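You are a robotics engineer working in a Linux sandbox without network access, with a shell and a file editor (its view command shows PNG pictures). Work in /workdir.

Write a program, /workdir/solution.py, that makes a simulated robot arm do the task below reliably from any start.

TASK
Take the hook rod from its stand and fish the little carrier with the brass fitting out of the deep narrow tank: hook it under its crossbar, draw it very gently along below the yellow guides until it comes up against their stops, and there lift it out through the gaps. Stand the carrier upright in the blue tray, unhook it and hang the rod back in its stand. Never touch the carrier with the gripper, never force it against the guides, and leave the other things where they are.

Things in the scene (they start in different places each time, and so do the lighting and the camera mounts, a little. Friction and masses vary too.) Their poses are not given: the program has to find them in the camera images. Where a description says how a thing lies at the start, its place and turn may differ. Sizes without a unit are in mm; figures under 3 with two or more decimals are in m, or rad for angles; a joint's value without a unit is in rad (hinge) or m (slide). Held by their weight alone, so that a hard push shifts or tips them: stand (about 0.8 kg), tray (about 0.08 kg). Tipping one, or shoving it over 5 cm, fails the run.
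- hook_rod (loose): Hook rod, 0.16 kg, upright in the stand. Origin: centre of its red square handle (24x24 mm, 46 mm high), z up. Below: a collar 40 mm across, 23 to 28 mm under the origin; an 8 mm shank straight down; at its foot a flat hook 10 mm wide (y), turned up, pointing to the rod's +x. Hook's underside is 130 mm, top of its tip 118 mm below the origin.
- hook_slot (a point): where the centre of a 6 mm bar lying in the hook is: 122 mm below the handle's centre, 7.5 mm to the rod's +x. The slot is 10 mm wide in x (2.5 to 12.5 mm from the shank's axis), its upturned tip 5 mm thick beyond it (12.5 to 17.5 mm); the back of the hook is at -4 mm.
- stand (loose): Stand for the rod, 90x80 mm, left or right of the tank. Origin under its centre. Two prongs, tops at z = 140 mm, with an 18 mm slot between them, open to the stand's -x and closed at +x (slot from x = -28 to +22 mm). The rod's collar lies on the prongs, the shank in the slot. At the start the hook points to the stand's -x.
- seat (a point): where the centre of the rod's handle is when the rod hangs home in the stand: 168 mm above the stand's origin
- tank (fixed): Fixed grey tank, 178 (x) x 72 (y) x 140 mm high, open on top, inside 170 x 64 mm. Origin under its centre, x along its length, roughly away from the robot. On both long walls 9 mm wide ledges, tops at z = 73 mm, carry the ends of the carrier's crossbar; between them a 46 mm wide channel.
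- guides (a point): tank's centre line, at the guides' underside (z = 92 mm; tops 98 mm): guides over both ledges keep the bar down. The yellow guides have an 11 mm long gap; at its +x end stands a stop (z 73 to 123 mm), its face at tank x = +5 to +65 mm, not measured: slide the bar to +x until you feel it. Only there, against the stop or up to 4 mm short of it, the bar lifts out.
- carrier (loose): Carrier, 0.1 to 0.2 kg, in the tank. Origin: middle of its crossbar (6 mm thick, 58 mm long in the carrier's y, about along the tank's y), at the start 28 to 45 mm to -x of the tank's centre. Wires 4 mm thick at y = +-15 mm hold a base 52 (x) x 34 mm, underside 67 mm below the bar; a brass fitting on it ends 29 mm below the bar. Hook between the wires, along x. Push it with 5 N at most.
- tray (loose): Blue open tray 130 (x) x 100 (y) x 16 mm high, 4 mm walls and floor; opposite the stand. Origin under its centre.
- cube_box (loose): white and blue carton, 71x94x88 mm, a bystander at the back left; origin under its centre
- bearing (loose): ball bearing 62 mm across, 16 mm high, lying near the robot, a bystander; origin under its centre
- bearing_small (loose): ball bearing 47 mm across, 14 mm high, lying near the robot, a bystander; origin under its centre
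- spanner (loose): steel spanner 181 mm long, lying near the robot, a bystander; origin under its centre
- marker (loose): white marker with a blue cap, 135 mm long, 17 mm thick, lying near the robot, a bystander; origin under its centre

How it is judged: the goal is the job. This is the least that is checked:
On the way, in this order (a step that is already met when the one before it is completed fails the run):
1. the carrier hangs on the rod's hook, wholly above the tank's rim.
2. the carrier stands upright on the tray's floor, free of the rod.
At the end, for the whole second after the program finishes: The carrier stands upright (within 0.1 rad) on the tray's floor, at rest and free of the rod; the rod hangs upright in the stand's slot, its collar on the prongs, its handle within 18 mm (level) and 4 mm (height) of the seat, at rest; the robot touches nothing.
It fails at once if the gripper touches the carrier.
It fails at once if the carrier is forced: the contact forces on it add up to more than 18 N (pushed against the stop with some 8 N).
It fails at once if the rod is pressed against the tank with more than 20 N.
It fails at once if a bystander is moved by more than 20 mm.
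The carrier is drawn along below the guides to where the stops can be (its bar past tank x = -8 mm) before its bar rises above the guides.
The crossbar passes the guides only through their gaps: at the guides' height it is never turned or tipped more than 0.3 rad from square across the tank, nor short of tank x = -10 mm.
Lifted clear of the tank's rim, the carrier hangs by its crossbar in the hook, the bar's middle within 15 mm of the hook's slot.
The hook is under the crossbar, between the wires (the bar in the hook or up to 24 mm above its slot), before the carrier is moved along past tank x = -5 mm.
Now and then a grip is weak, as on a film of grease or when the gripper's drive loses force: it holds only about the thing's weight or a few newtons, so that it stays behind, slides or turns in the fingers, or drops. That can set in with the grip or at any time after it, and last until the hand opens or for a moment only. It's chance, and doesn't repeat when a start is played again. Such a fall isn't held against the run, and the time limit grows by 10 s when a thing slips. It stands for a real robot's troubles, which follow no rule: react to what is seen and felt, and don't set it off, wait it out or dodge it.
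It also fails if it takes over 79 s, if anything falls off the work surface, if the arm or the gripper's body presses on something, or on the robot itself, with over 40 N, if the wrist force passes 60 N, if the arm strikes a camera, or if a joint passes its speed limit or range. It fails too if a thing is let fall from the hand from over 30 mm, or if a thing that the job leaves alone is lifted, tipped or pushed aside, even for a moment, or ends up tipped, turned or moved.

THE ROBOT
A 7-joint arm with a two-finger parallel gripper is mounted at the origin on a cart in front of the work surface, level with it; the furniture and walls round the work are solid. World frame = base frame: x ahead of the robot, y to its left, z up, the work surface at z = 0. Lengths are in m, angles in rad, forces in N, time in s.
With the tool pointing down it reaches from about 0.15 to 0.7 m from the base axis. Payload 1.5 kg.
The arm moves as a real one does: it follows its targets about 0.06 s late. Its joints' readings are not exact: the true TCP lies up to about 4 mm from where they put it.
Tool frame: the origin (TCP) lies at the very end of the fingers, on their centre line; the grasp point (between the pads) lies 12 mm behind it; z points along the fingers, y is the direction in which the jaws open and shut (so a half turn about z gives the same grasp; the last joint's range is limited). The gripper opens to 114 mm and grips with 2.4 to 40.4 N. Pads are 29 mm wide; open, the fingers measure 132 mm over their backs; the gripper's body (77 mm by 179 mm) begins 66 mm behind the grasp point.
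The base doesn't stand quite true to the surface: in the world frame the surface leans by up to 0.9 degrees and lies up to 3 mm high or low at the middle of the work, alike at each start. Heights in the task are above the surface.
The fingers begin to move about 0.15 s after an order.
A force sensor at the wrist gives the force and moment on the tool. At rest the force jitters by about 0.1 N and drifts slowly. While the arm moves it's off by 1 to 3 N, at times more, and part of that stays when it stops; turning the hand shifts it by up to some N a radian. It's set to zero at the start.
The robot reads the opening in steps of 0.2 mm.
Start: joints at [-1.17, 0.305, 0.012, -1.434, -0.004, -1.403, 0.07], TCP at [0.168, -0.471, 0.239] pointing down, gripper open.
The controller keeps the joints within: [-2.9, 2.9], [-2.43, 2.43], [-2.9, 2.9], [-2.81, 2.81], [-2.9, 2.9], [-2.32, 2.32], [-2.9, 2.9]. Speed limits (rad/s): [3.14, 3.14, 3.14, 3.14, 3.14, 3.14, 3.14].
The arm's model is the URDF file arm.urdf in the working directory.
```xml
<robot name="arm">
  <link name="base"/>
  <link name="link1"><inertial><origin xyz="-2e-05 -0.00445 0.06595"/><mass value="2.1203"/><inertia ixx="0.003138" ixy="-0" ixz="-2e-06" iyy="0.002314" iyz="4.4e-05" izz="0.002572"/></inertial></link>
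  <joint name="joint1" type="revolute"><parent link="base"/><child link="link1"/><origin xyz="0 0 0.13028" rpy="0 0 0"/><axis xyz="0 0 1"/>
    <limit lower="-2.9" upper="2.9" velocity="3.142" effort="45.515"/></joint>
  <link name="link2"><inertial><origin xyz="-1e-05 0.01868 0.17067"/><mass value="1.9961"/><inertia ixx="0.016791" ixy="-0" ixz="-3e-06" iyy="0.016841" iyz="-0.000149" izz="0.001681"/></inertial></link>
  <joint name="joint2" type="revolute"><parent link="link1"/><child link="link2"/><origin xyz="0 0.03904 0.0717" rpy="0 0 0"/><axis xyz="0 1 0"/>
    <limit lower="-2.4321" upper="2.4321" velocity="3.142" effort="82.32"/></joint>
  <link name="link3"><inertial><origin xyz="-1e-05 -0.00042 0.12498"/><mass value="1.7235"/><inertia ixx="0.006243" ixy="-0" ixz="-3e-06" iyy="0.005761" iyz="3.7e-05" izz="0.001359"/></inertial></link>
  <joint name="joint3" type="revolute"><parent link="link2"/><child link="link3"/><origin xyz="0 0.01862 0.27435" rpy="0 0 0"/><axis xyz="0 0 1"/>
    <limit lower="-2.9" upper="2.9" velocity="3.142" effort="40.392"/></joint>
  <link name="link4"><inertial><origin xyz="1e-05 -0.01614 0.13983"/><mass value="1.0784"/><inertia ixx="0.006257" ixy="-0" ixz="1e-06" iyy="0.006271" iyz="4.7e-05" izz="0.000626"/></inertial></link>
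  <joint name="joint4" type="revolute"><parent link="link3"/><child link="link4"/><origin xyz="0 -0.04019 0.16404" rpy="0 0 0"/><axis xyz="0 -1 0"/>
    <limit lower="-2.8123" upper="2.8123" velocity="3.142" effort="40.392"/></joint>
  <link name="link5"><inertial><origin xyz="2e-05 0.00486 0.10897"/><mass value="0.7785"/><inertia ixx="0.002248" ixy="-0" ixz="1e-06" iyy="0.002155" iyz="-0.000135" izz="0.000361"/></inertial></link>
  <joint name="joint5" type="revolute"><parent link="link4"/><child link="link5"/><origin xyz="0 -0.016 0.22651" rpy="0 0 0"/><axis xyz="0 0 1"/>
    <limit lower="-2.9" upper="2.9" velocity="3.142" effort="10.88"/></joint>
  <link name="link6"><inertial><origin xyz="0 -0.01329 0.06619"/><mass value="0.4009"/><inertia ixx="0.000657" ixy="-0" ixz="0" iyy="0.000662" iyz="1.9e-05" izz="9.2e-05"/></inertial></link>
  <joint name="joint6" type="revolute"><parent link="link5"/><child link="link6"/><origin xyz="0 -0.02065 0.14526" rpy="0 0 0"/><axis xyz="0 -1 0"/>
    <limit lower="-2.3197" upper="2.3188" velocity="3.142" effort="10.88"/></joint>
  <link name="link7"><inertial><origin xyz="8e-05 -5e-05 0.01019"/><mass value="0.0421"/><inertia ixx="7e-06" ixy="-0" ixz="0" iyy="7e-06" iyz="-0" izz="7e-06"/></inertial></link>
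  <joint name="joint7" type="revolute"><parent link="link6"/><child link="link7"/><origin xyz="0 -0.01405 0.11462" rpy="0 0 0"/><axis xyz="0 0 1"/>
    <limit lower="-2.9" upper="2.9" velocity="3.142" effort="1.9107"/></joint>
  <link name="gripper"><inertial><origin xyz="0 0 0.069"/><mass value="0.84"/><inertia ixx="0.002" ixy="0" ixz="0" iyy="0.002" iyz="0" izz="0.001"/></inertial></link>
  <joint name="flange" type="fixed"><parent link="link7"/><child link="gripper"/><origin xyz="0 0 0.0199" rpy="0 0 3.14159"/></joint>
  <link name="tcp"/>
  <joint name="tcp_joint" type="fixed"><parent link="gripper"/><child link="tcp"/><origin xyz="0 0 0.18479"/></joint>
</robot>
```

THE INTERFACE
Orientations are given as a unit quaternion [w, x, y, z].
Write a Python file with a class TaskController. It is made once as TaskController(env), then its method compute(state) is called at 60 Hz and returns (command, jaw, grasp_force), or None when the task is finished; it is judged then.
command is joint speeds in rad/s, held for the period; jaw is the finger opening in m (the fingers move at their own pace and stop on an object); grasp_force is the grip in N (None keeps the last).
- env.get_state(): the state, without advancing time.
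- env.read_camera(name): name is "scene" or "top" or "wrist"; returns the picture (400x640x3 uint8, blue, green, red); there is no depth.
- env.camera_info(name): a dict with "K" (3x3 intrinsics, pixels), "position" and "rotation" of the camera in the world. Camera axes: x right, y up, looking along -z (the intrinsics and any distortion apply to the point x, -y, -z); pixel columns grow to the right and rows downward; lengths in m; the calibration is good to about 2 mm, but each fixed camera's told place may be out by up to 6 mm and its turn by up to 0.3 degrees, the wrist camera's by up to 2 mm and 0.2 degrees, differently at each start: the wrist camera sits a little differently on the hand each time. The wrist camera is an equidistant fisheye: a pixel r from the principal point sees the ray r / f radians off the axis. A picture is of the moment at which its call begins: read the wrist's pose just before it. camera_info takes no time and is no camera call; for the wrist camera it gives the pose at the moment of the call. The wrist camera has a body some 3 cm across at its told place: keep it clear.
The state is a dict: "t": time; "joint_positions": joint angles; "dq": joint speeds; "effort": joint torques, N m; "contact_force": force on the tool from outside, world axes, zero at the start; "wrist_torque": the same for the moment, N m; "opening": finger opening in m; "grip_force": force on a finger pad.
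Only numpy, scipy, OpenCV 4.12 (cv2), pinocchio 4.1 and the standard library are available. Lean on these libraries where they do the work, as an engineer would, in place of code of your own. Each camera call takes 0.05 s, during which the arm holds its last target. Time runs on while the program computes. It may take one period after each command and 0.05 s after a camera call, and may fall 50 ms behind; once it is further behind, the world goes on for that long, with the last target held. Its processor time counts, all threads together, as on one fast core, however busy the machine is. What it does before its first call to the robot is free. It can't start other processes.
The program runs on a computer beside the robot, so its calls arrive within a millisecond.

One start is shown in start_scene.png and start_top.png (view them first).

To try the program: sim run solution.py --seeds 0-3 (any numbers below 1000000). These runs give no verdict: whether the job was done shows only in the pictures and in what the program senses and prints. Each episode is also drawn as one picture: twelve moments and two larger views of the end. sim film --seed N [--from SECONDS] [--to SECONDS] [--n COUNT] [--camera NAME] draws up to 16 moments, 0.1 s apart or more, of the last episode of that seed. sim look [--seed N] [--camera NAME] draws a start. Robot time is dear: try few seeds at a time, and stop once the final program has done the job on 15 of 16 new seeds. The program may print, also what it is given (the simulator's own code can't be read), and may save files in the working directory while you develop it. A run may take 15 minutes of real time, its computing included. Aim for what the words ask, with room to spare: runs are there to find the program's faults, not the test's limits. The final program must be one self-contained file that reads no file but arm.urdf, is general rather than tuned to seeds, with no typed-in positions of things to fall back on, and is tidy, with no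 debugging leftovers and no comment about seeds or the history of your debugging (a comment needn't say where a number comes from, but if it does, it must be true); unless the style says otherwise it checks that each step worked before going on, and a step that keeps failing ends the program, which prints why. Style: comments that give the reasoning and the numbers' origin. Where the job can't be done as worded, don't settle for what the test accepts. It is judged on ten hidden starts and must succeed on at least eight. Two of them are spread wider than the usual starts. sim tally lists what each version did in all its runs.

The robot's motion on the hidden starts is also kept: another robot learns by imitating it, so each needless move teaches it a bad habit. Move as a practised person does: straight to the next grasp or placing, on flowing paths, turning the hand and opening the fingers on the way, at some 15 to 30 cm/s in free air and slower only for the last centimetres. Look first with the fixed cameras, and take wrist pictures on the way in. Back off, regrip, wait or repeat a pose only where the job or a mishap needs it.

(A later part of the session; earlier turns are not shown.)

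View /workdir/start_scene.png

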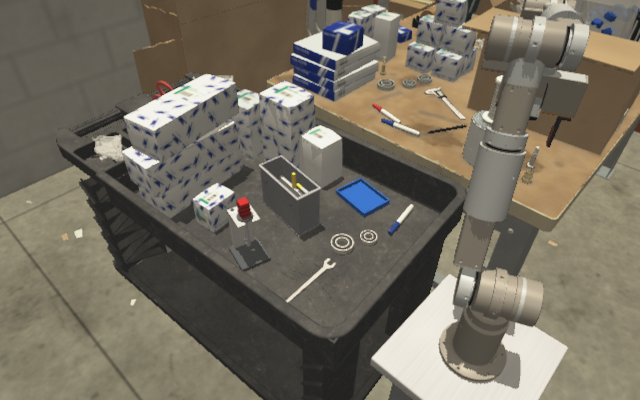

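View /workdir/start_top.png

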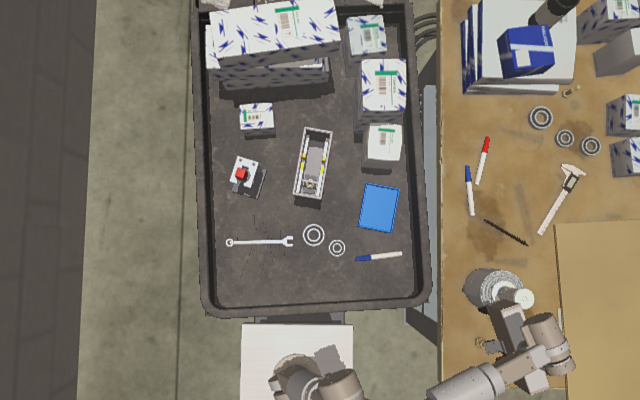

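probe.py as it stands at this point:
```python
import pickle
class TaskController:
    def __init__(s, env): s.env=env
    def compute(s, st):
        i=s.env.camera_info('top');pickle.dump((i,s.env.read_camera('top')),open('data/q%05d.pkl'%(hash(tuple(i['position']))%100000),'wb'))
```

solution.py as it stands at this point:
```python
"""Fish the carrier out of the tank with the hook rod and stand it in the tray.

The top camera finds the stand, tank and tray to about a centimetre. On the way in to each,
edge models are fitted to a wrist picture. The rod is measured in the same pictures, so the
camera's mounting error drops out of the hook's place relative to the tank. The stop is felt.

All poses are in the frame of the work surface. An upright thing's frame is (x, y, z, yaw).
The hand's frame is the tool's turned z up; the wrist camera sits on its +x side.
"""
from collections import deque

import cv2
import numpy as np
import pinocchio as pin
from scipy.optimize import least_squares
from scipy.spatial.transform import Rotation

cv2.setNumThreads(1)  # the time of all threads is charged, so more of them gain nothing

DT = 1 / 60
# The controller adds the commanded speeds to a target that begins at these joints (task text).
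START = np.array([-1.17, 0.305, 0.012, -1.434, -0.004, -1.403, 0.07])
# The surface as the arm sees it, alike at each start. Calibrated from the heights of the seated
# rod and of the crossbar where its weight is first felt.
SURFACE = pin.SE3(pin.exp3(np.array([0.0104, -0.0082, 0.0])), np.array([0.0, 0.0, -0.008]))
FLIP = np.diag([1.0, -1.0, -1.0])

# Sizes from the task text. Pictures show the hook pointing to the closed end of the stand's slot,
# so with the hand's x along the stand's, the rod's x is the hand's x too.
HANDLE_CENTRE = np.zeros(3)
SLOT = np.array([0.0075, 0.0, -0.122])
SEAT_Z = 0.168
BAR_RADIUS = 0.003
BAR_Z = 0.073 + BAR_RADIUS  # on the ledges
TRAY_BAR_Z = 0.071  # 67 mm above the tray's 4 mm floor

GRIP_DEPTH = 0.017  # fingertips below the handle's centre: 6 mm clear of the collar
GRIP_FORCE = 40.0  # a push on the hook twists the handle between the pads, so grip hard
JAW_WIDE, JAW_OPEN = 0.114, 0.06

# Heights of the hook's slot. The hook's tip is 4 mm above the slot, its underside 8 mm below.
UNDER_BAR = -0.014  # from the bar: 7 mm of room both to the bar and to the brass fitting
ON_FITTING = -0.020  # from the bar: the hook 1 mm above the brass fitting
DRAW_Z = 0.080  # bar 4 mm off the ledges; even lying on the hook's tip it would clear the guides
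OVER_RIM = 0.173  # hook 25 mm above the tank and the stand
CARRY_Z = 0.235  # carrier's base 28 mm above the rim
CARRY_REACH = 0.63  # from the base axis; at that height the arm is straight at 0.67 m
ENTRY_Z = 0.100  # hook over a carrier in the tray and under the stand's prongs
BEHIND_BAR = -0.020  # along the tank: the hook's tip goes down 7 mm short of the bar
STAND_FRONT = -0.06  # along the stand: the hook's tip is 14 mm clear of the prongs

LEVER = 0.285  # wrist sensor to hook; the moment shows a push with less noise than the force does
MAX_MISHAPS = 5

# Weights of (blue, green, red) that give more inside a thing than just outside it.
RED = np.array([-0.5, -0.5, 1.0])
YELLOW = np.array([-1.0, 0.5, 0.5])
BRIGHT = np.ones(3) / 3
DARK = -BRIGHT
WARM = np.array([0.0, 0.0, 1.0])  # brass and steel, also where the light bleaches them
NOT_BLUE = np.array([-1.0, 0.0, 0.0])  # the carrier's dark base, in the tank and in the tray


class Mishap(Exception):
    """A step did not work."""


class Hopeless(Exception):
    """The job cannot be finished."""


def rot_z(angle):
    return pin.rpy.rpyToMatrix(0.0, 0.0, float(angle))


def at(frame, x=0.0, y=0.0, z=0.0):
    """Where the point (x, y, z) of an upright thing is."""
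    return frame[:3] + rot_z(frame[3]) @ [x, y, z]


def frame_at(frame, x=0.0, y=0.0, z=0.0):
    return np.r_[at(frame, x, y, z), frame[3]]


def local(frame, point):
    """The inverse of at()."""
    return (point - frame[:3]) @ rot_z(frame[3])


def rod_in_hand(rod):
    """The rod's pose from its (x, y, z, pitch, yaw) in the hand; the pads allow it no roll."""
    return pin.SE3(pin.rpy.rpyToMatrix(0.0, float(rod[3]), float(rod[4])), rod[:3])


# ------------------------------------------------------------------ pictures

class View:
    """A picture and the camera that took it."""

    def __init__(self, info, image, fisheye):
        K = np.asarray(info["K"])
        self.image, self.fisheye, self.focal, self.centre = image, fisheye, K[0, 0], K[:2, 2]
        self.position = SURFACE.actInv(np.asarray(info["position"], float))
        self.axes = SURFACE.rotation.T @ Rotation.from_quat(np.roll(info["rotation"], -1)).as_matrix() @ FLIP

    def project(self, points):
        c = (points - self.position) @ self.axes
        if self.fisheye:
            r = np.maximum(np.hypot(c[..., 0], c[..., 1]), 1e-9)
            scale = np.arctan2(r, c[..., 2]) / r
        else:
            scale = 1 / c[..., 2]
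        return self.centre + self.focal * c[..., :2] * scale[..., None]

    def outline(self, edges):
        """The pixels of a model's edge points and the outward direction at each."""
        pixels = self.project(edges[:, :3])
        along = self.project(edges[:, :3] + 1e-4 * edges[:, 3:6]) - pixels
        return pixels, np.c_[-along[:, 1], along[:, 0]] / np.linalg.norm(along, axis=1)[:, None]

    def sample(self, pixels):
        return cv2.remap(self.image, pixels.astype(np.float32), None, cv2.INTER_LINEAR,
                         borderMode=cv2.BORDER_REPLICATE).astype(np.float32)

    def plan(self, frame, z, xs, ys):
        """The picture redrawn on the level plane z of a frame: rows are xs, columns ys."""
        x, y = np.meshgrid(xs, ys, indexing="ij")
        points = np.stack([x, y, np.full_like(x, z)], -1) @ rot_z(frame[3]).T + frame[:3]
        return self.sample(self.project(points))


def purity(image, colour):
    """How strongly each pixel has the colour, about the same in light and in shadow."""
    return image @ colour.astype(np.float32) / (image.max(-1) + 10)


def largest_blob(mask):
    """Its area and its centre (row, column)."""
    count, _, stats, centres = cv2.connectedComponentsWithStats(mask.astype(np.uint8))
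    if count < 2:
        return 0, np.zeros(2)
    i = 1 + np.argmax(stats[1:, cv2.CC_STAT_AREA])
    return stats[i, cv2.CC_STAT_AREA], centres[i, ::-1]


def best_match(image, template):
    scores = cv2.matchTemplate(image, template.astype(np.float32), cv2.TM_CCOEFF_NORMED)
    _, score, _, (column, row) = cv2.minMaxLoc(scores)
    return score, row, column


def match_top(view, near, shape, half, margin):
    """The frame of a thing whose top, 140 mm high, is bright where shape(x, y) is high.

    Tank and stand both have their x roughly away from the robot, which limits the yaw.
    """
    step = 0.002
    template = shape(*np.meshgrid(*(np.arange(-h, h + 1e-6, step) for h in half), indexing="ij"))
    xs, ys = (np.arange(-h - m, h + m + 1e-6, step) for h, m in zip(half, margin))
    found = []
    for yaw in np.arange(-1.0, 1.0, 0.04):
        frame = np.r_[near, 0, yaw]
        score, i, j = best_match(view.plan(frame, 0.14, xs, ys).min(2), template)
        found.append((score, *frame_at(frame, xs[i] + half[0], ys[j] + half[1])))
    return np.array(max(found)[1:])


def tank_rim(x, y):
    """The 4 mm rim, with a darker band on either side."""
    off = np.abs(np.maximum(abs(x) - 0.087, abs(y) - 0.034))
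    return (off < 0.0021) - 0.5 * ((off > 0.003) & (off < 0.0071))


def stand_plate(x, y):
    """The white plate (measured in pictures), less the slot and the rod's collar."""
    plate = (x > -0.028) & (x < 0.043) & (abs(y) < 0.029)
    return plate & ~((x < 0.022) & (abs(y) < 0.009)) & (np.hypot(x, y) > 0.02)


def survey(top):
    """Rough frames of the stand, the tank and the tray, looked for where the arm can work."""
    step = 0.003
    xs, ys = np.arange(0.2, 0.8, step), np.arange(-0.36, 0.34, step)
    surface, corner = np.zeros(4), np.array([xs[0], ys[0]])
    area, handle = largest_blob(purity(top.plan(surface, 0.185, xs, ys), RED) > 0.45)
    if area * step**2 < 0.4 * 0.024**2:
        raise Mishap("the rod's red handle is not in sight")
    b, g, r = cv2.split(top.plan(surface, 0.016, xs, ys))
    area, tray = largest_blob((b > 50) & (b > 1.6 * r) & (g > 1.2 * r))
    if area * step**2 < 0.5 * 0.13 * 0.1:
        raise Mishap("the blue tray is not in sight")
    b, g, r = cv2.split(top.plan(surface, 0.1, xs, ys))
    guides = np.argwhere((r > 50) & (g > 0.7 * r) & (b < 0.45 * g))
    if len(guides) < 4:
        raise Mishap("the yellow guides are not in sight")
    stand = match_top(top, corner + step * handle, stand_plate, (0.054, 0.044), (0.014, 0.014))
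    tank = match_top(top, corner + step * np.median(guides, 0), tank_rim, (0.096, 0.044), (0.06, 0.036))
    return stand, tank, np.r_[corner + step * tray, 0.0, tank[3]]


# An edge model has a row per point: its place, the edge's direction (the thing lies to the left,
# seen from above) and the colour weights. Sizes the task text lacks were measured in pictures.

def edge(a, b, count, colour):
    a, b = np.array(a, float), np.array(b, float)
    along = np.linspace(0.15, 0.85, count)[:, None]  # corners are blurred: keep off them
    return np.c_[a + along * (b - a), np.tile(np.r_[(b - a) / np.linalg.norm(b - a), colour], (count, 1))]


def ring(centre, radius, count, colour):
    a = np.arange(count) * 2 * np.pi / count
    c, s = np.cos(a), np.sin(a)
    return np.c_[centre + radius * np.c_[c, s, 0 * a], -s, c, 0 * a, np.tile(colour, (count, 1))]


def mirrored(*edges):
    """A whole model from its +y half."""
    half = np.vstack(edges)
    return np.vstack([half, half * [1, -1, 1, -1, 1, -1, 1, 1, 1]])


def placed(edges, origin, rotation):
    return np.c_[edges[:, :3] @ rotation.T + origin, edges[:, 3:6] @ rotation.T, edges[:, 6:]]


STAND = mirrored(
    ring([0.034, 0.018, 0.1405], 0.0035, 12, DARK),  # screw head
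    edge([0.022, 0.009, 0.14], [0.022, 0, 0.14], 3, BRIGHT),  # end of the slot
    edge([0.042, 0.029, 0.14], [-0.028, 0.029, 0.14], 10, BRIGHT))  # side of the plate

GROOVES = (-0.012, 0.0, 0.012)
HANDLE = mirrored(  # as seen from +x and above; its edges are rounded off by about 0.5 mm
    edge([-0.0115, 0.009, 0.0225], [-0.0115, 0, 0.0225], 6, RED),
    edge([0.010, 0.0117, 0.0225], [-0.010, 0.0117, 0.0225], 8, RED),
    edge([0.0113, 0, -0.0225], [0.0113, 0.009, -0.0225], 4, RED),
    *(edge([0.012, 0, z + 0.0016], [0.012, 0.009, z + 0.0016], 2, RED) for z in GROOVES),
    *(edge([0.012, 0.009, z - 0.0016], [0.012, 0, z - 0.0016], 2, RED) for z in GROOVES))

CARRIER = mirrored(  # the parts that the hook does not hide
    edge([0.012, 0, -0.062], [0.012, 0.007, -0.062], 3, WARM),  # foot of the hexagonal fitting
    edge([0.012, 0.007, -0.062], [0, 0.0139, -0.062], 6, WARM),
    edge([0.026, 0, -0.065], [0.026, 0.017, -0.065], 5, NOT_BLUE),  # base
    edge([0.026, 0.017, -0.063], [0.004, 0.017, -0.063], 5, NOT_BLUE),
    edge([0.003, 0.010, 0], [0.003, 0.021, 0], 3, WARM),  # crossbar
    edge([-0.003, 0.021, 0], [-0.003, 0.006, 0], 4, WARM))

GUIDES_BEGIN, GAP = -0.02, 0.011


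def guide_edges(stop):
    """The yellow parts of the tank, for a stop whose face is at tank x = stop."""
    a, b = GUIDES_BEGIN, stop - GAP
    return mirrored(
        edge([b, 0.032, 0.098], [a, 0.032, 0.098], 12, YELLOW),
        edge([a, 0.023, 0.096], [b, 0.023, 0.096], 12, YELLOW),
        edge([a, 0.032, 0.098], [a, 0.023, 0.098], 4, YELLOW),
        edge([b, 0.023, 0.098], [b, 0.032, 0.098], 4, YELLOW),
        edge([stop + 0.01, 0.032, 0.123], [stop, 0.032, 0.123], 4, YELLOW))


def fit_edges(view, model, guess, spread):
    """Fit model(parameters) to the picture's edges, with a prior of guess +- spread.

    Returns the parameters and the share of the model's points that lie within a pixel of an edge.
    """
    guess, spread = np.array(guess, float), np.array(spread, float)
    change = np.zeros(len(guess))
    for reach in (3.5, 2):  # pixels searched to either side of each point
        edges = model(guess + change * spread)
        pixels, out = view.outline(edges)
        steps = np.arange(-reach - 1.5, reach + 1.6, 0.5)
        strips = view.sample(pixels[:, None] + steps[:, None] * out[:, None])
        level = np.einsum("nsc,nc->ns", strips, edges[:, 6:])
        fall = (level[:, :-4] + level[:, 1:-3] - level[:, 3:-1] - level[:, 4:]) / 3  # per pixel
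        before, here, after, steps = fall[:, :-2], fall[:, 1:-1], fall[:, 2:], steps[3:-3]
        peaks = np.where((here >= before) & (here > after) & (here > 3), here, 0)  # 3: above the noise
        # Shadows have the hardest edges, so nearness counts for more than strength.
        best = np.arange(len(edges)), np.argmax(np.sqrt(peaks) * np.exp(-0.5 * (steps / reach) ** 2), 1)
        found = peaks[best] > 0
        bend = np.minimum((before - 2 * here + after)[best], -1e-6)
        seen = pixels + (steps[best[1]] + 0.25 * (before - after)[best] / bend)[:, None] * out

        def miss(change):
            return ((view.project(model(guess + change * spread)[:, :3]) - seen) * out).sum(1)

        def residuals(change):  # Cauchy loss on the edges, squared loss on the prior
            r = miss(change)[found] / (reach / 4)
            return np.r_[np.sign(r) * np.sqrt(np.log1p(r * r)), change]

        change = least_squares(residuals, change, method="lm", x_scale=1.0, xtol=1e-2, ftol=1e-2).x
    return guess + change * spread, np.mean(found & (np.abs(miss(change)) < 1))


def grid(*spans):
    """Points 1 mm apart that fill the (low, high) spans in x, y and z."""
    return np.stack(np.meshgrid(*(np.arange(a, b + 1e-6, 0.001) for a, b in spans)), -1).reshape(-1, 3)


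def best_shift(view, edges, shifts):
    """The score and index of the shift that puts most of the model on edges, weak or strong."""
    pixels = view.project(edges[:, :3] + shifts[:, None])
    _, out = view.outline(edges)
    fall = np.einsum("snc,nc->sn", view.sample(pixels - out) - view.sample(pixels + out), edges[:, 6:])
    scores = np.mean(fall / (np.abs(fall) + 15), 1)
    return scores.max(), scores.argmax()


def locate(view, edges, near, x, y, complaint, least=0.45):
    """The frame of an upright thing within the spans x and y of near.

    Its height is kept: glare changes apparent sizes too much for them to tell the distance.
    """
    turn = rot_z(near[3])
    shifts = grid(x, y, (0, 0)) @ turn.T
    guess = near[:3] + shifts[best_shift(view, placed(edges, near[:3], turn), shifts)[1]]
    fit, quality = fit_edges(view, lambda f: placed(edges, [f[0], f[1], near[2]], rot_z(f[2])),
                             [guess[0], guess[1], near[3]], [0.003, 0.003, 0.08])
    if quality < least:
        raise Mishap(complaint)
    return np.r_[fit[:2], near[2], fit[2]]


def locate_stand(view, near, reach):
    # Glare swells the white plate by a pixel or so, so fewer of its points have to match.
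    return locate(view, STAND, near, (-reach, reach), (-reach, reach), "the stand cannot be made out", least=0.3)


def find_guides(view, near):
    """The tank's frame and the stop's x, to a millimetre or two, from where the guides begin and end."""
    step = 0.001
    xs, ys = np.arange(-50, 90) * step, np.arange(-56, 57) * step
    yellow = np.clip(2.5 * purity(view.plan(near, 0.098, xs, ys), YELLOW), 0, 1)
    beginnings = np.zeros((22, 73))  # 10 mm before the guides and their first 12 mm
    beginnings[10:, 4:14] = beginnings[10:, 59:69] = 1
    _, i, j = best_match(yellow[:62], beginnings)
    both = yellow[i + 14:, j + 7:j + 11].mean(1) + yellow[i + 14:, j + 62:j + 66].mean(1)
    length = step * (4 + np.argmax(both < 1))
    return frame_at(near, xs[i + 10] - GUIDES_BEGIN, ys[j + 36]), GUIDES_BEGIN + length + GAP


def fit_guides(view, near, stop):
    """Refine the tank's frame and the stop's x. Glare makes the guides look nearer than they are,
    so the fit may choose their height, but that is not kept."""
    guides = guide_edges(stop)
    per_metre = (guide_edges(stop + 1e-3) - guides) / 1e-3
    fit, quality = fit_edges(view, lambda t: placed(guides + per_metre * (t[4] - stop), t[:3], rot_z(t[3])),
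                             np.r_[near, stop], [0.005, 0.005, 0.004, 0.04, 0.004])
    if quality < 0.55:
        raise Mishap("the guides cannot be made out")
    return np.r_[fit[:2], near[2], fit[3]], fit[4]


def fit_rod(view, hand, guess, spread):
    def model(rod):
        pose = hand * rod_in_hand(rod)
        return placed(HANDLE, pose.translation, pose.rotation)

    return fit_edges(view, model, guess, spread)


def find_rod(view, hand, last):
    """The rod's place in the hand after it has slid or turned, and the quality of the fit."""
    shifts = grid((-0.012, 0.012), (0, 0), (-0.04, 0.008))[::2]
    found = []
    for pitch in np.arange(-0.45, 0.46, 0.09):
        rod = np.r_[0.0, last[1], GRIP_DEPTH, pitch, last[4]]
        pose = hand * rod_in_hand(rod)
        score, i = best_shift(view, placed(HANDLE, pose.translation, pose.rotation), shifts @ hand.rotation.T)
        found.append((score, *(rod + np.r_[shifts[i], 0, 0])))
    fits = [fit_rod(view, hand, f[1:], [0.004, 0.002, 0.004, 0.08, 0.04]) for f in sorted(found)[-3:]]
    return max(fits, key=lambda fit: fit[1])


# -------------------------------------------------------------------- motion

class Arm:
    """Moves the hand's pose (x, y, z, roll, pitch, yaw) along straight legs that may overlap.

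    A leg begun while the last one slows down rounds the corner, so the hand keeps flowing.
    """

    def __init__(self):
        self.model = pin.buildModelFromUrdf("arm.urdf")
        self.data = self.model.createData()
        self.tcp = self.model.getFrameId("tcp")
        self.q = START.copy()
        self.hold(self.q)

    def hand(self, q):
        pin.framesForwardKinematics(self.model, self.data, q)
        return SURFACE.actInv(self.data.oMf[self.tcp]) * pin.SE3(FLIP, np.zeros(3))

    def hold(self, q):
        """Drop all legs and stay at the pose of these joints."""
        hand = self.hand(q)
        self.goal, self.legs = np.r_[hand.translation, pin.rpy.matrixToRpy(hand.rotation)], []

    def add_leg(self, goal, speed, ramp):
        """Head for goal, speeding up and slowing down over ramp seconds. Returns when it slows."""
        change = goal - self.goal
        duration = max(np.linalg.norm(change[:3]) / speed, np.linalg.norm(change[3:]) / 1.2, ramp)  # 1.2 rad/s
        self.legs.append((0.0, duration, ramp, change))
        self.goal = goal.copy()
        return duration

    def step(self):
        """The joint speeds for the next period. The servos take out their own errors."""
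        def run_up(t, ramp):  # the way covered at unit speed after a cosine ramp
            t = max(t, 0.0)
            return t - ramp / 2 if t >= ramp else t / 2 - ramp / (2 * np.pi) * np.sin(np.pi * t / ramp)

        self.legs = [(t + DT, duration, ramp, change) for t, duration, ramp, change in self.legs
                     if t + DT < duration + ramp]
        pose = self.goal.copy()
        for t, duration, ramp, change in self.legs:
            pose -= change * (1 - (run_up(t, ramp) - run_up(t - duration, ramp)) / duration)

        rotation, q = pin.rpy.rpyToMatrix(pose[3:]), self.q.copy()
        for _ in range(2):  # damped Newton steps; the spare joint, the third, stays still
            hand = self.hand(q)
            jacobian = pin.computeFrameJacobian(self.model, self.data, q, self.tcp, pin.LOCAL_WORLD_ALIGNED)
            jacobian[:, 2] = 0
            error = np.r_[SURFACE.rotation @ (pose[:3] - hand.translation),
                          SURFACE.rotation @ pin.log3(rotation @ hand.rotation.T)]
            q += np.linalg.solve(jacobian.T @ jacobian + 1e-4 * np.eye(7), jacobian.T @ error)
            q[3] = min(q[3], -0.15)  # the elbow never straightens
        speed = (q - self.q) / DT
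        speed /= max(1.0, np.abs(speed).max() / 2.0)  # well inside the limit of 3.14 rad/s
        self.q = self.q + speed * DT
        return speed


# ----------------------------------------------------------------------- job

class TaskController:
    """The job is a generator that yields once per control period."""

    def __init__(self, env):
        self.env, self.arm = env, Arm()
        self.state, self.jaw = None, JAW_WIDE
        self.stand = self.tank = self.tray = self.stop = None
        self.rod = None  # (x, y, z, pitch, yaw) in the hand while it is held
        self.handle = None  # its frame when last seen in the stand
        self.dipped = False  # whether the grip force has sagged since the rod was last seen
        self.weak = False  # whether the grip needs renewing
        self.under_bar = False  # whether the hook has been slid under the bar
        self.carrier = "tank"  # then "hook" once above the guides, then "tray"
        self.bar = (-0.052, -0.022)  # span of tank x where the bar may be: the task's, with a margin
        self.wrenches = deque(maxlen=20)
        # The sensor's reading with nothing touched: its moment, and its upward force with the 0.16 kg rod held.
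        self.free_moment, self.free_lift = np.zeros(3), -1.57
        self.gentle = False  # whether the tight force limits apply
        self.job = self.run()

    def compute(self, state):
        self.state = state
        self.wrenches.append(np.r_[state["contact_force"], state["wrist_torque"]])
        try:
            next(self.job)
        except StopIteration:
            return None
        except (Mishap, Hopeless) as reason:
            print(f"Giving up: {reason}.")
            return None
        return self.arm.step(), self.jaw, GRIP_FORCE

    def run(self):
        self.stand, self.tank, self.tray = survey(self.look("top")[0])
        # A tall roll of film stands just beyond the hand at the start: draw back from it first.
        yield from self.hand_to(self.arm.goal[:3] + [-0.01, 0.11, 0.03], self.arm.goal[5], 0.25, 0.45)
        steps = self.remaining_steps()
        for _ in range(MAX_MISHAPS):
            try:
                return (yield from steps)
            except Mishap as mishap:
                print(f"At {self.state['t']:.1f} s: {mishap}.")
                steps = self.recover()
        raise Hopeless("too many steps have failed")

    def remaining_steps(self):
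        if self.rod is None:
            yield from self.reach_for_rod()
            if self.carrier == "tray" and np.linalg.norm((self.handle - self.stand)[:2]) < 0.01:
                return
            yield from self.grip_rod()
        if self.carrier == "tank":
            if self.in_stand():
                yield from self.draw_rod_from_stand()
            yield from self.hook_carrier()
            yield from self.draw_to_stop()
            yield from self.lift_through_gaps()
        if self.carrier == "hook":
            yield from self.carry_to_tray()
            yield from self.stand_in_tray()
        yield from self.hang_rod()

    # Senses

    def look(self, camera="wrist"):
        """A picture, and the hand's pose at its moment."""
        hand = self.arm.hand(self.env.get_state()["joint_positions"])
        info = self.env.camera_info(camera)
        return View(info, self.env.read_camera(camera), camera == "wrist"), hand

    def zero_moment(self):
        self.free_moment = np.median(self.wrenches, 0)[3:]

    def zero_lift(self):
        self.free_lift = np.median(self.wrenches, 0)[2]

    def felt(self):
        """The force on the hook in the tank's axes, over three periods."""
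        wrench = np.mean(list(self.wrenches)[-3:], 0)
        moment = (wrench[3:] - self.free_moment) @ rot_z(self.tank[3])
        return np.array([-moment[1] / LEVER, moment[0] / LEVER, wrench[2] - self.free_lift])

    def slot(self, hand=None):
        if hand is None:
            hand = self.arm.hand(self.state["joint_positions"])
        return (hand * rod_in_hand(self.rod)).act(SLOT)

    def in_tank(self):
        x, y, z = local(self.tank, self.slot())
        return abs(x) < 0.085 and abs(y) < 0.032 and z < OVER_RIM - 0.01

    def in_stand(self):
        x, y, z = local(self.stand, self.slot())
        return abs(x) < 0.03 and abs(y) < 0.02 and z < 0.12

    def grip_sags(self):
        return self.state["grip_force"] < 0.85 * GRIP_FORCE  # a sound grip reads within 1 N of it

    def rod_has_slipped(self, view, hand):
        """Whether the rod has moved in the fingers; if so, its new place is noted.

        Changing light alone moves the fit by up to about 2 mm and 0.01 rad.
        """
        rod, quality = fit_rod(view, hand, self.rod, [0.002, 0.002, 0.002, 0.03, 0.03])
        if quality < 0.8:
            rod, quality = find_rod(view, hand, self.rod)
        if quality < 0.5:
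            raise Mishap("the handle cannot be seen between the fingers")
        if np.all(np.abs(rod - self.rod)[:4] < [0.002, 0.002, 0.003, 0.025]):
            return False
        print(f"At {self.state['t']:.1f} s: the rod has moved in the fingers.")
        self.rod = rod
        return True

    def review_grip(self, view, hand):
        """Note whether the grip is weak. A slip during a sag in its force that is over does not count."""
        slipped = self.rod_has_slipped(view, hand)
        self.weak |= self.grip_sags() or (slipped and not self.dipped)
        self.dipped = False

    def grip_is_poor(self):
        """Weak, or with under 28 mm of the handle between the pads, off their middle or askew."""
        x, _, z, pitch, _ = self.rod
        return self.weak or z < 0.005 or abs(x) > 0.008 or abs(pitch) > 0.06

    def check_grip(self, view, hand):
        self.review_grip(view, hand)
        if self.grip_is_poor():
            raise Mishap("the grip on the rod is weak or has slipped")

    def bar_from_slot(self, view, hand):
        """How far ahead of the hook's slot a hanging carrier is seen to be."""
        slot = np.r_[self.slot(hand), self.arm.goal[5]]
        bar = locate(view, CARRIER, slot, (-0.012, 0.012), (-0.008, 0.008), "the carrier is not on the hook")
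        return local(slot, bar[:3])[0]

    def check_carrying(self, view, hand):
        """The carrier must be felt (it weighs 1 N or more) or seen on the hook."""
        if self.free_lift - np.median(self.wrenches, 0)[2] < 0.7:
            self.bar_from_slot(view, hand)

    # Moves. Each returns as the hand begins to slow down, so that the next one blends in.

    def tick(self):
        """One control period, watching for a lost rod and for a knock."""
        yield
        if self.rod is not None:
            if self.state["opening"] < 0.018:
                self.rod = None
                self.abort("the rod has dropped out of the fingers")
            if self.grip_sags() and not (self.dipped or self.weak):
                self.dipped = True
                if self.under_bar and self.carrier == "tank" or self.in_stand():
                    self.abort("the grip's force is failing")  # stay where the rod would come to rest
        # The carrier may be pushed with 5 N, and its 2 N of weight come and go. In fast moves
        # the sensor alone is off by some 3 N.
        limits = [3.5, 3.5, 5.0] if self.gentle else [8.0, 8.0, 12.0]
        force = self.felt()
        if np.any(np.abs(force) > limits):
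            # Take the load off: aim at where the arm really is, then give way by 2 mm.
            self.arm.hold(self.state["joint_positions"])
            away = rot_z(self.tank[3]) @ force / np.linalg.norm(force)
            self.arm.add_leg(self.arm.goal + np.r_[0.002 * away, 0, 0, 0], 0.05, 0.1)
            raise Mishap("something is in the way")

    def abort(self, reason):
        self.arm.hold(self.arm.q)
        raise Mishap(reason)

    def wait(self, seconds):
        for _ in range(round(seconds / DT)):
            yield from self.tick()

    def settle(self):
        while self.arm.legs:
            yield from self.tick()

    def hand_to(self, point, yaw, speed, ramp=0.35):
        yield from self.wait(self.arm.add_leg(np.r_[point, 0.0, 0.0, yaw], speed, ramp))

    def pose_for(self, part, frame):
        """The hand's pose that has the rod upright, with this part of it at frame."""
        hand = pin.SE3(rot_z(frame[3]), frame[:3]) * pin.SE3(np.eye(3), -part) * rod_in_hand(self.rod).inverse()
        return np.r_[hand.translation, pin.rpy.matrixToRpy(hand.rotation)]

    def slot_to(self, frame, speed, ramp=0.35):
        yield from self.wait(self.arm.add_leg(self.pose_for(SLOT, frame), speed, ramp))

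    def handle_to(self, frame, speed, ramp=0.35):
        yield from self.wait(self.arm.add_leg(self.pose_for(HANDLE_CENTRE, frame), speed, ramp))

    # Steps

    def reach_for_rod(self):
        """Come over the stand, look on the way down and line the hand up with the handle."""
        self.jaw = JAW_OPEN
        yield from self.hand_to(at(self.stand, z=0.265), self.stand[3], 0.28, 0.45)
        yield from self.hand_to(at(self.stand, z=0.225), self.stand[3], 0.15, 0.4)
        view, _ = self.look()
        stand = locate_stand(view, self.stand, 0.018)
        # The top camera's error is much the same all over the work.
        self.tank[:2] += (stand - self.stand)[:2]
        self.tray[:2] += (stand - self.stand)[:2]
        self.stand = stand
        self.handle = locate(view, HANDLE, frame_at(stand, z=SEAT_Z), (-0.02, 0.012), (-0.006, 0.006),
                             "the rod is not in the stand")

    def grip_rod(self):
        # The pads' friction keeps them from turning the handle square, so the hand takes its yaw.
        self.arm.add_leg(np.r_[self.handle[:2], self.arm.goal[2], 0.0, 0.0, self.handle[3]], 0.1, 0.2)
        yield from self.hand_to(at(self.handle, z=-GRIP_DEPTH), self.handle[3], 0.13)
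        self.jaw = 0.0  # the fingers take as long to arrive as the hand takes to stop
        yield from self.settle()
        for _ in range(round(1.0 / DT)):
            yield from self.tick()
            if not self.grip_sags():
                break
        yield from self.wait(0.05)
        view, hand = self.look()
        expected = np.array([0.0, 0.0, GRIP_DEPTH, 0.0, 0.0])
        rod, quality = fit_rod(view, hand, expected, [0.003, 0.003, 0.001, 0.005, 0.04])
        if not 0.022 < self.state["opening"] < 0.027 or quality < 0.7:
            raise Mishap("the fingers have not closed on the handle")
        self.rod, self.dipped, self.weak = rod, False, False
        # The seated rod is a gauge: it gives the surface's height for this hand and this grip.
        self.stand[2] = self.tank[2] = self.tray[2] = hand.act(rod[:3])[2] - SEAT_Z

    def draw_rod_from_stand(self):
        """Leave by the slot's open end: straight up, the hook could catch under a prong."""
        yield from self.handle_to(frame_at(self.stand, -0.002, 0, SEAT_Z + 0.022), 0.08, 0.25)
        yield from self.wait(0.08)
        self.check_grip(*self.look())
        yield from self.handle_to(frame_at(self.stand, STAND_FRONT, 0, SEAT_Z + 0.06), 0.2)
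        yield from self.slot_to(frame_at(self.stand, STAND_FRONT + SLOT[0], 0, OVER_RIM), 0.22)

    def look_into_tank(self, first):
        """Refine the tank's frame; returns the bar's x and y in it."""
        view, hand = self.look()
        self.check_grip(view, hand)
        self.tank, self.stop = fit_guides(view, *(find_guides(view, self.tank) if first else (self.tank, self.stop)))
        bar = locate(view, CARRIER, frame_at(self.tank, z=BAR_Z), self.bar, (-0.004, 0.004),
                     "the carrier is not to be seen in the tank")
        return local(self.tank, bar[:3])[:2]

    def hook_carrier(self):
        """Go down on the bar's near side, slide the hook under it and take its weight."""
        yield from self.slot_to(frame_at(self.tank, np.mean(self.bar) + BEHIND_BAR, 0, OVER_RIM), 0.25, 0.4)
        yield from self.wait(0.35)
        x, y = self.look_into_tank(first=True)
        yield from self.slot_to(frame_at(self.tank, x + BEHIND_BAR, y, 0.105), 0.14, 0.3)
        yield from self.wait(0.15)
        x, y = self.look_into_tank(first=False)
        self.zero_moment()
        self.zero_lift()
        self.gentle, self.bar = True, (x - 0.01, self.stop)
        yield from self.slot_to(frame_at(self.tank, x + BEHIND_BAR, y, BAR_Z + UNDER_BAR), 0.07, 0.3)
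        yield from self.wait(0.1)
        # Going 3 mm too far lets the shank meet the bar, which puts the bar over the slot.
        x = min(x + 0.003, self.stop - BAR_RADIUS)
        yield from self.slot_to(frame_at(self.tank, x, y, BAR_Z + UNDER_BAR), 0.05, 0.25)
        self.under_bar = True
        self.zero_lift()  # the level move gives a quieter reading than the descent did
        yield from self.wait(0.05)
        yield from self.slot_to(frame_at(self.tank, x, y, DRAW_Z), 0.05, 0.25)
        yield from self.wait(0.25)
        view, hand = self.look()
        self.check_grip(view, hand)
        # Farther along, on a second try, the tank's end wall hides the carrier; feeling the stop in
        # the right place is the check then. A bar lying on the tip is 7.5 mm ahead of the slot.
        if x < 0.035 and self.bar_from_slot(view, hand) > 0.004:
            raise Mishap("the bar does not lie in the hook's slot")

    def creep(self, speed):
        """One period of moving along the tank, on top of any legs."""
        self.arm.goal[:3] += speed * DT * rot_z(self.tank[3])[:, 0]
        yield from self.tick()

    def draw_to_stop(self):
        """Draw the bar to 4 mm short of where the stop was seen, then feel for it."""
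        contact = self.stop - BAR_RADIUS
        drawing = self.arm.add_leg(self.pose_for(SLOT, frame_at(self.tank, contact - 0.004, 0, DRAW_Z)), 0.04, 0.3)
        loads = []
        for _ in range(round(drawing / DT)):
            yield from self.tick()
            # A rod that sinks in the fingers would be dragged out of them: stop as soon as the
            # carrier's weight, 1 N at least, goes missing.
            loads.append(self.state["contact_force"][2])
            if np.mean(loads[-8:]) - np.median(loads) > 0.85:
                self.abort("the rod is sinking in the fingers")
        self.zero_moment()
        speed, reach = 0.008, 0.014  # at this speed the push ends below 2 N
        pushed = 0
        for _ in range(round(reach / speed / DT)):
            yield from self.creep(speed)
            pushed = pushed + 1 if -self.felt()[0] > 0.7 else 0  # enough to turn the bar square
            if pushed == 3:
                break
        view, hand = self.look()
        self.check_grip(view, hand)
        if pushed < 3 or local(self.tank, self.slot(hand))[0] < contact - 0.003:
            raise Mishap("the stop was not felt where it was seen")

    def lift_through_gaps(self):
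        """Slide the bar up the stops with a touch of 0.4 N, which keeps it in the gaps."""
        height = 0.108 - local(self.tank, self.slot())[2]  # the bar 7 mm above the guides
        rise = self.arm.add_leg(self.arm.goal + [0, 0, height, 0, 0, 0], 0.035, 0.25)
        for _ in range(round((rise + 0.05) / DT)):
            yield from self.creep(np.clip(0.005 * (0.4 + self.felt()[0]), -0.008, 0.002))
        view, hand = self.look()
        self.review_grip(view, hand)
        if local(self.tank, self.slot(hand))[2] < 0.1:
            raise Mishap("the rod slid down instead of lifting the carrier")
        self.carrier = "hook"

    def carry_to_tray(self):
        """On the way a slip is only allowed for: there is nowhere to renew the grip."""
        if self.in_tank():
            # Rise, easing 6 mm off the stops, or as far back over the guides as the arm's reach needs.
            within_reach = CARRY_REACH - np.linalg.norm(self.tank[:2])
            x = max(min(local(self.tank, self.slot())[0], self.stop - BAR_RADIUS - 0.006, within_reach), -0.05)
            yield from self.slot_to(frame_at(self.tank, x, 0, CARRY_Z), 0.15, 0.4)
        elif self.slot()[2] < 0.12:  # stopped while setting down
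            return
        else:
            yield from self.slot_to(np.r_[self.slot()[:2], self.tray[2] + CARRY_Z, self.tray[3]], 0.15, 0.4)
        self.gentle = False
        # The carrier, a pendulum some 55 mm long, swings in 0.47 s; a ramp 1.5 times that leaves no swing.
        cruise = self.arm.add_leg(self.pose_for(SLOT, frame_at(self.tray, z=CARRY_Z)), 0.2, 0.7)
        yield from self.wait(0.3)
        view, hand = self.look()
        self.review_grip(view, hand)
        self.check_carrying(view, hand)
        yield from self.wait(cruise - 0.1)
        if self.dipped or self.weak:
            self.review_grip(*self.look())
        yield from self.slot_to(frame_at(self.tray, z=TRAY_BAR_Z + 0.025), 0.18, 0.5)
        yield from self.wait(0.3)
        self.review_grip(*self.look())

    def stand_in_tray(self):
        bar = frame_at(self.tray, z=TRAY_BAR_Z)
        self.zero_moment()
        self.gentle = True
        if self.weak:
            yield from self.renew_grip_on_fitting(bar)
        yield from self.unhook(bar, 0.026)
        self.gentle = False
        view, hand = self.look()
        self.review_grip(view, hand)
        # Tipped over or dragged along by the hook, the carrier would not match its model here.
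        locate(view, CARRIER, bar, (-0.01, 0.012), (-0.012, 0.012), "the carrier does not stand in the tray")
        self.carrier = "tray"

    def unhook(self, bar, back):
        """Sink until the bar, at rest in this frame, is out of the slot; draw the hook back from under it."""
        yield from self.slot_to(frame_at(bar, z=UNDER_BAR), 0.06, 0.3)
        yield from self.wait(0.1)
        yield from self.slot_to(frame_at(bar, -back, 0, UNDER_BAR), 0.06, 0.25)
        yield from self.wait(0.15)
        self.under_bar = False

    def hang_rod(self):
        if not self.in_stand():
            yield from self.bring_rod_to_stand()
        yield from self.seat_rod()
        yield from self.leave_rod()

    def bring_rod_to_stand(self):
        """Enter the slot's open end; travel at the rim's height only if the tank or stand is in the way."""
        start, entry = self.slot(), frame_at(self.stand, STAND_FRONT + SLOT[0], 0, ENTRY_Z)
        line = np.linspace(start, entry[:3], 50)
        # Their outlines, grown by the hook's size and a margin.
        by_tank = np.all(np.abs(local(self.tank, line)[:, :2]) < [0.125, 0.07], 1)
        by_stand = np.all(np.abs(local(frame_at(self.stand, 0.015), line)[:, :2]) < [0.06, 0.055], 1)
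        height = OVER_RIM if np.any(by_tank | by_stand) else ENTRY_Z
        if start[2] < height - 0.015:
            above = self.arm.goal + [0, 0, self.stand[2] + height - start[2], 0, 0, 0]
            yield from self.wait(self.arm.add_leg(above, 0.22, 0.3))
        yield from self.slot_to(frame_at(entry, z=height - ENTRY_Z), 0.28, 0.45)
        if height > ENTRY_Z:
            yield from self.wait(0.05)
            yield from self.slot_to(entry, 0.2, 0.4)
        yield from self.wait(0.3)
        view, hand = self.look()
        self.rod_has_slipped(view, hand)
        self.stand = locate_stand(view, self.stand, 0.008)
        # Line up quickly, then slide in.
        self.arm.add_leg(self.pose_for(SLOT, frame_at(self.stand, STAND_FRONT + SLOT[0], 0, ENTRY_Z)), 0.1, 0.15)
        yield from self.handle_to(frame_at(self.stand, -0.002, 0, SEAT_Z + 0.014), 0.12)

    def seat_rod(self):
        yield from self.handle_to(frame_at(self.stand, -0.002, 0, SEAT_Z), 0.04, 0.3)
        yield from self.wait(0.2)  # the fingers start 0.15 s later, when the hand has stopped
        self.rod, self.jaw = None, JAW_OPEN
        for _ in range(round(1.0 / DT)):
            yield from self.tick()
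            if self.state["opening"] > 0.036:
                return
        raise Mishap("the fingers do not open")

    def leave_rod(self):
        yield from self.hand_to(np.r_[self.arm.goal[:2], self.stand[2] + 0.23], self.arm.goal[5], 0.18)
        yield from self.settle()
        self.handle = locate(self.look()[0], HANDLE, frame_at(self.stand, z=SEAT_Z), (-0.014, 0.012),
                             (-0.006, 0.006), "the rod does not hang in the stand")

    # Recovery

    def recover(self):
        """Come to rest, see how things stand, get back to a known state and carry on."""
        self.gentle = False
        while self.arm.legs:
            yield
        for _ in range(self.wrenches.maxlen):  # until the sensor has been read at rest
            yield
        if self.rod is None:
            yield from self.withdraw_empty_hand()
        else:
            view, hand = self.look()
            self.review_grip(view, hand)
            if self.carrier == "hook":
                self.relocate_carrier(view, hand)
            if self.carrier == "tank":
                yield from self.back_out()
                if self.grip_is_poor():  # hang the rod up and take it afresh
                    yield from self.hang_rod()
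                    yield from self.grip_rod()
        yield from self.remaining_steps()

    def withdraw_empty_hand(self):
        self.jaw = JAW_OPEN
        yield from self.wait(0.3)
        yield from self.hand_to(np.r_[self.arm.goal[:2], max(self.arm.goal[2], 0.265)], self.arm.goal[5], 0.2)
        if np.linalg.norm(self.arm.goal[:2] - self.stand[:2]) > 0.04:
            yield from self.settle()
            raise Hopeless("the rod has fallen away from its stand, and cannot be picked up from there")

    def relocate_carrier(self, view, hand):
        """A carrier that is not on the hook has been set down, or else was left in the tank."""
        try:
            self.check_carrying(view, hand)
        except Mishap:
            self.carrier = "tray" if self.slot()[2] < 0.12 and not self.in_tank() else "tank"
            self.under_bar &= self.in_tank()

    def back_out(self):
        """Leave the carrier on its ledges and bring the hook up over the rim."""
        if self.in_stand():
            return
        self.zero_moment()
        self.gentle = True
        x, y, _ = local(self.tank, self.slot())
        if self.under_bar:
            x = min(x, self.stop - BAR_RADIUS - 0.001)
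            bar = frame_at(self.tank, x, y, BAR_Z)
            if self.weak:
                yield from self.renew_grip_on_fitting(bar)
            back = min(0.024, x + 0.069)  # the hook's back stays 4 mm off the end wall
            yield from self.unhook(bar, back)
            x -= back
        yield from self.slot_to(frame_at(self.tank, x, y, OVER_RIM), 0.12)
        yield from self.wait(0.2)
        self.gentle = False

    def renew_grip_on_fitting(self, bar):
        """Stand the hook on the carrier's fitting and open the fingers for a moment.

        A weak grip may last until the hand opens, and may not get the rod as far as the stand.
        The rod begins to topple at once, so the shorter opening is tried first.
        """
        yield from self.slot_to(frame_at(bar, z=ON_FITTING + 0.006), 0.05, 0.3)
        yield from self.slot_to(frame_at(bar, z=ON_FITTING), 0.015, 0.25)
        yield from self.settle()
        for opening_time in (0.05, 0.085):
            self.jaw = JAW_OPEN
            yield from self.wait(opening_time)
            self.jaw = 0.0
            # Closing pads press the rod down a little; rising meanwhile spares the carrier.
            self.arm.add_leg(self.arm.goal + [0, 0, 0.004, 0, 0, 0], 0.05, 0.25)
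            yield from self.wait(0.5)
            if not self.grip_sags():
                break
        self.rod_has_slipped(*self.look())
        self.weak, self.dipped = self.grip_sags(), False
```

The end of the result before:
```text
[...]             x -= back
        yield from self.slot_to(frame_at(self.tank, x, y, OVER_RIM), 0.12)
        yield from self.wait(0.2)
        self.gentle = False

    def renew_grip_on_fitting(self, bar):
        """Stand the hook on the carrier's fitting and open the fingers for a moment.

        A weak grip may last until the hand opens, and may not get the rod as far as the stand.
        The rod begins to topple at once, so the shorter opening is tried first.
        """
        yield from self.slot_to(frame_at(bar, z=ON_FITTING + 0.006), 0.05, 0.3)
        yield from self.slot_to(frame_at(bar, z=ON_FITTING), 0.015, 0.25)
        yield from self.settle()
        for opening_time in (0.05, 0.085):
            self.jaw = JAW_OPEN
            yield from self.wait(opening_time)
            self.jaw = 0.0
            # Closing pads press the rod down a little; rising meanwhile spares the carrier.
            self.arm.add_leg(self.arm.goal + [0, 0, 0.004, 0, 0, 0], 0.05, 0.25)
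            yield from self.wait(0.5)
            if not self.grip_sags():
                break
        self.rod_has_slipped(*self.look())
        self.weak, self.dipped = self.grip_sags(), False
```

```bash
cd /workdir; python3 - <<'E'
s=open('solution.py').read()
def rep(a,b):
    global s
    assert s.count(a)==1,(s.count(a),a)
    s=s.replace(a,b)
rep('''        """The hand's pose that has the rod upright, with this part of it at frame."""
        hand = pin.SE3(rot_z(frame[3]), frame[:3]) * pin.SE3(np.eye(3), -part) * rod_in_hand(self.rod).inverse()
''','''        """The hand's pose that has this part of the rod at frame.

        The rod is upright, or leans back as little as brings a far place within reach. The carrier
        hangs by a round bar, so it does not mind.
        """
        from_part = pin.SE3(np.eye(3), -part) * rod_in_hand(self.rod).inverse()
        for lean in np.arange(0.0, 0.25, 0.01):
            hand = pin.SE3(pin.rpy.rpyToMatrix(0.0, -float(lean), float(frame[3])), frame[:3]) * from_part
            if np.linalg.norm((SURFACE * hand).act(WRIST) - SHOULDER) < STRETCH:
                break
''')
rep("FLIP = np.diag","""# From the URDF: joint 2 in the base frame and joint 6 in the hand's, 0.81 m apart with the arm straight.
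SHOULDER, WRIST = np.array([0.0, 0.0, 0.202]), np.array([0.0, 0.0, 0.319])
STRETCH = 0.775  # leaves enough bend in the elbow to feel for the stop and lift through the gaps
FLIP = np.diag""")
rep("CARRY_REACH = 0.63  # from the base axis; at that height the arm is straight at 0.67 m\n","")
rep("STAND_FRONT = -0.06 ","CARRY_REACH = 0.63  # from the base axis: what STRETCH allows at CARRY_Z with the rod upright\nSTAND_FRONT = -0.06 ")
rep("BEHIND_BAR = -0.020 ","\nBEHIND_BAR = -0.020 ")
rep("# The carrier, a pendulum some 55 mm long, swings in 0.47 s; a ramp 1.5 times that leaves no swing.","# As a pendulum some 55 mm long the carrier swings in about 0.47 s. A cosine ramp 1.5 times\n        # as long excites it least.")
rep("    # Moves. Each returns as the hand begins to slow down, so that the next one blends in.\n","""    # Moves take a speed (m/s) and a ramp (s). Each returns as the hand begins to slow down, so that
    # the next one blends in. A short wait after one tightens the corner, or lets the hand slow for a
    # picture, during which the arm's target stands still.
""")
rep('"""Come over the stand, look on the way down and line the hand up with the handle."""','"""Come over the stand, 70 mm above the handle, and find both on the way down."""')
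rep("        expected = np.array([0.0, 0.0, GRIP_DEPTH, 0.0, 0.0])\n","        expected = np.array([0.0, 0.0, GRIP_DEPTH, 0.0, 0.0])  # height and pitch are known best: it hangs seated\n")
rep("self.rod, self.jaw = None, JAW_OPEN\n","self.rod, self.jaw = None, JAW_OPEN\n")
rep("""> 0.036:
""","""> 0.036:  # 6 mm clear on either side
""")
rep("""< 0.018:
                self.rod = None""","""< 0.018:  # the handle is 24 mm wide
                self.rod = None""")
rep("if self.under_bar and self.carrier == \"tank\" or self.in_stand():","if (self.under_bar and self.carrier == \"tank\") or self.in_stand():")
s=s.replace("frame_at(self.stand, -0.002, 0,","frame_at(self.stand, HANG_X, 0,")
rep("STAND_FRONT = -0.06 ","HANG_X = -0.002  # along the stand: the hook's tip is 6 mm from the slot's closed end\nSTAND_FRONT = -0.06 ")
open('solution.py','w').write(s)
E
cat > probe.py <<'E'
exec(open('solution.py').read())
class TaskController:
    def __init__(s, env): s.env=env
    def compute(s, st):
        v=View(s.env.camera_info('top'),s.env.read_camera('top'),False);a,b,c=survey(v)
        print(a.round(2)[[0,1,3]],b.round(2)[[0,1,3]],c.round(2)[:2],round(find_guides(v,b)[1],3))
E
sim run probe.py --seeds 100-129 | grep -v -e peaks -e printed | paste - - | awk '{$3=$4=$5="";print}' | sed 's/.*computed)//;' | cat -n | head -31
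```

```text
     1	 [ 0.51 0.15 -0.32] [ 0.57 -0.02 0.32] [ 0.45 -0.17] 0.035
     2	 [ 0.5 -0.2 0.04] [ 0.55 -0.01 -0.08] [0.61 0.16] 0.026
     3	 [ 0.6 0.16 -0.16] [0.69 0.01 0.24] [ 0.47 -0.1 ] 0.016
     4	 [ 0.51 -0.21 0.28] [ 0.58 -0.03 -0.16] [0.43 0.14] 0.008
     5	 [ 0.62 0.15 -0.24] [ 0.69 -0.04 -0.08] [ 0.43 -0.11] 0.021
     6	 [0.6 0.2 0.04] [ 0.65 -0. -0.04] [ 0.44 -0.09] 0.035
     7	 [ 0.48 -0.17 -0.04] [0.51 0. 0.12] [0.42 0.15] 0.029
     8	 [0.49 0.15 0.16] [ 0.53 -0. -0.12] [ 0.47 -0.19] 0.024
     9	 [ 0.61 0.15 -0.08] [ 0.64 0.01 -0.08] [ 0.38 -0.22] 0.019
    10	 [ 0.56 -0.11 -0.12] [0.6 0.09 0.28] [0.41 0.09] 0.012
    11	 [ 0.38 -0.26 0. ] [ 0.48 -0.1 -0.04] [0.48 0.1 ] 0.049
    12	 [0.54 0.13 0.12] [ 0.62 -0.03 -0.12] [ 0.48 -0.24] 0.042
    13	 [ 0.45 0.17 -0.32] [ 0.56 0.01 -0.2 ] [ 0.43 -0.17] 0.054
    14	 [0.5 0.18 0.08] [0.57 0.01 0.16] [ 0.49 -0.17] 0.052
    15	 [ 0.48 -0.22 0.16] [ 0.52 -0.05 0.2 ] [0.49 0.09] 0.01
    16	 [ 0.5 -0.17 0.2 ] [0.58 0.02 0.04] [0.53 0.15] 0.055
    17	 [0.5 0.13 0.32] [ 0.61 -0.09 0.28] [ 0.41 -0.21] 0.043
    18	 [ 0.49 0.17 -0.12] [0.57 0.03 0.08] [ 0.4 -0.19] 0.024
    19	 [ 0.45 -0.2 -0.2 ] [ 0.52 -0.01 0. ] [0.55 0.19] 0.041
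    20	 [ 0.51 0.1 -0.24] [ 0.57 -0.07 -0.24] [ 0.44 -0.17] 0.015
    21	 [0.53 0.13 0.12] [ 0.56 -0.02 0. ] [ 0.46 -0.22] 0.009
    22	 [0.55 0.08 0.04] [ 0.6 -0.07 0.12] [ 0.41 -0.2 ] 0.02
    23	 [ 0.58 0.15 -0.2 ] [ 0.61 0.01 -0.16] [ 0.5 -0.15] 0.038
    24	 [ 0.48 -0.18 -0.2 ] [0.55 0.01 0.24] [0.49 0.17] 0.019
    25	 [ 0.48 -0.15 0.16] [0.53 0.03 0.08] [0.56 0.16] 0.047
    26	 [ 0.52 0.15 -0.24] [ 0.59 -0.03 -0.16] [ 0.38 -0.23] 0.006
    27	 [0.53 0.16 0.36] [ 0.62 -0.04 -0.24] [ 0.42 -0.11] 0.048
    28	 [0.5 0.17 0.28] [0.59 0.04 0.04] [ 0.46 -0.22] 0.029
    29	seed 128:    [ 0.46 -0.17 -0.08] [ 0.57 -0.02 0.32] [0.6 0.15] 0.008
    30	seed 129:    [ 0.51 -0.16 0.28] [0.57 0.04 0.16] [0.48 0.16] 0.027
    31	30 run
```

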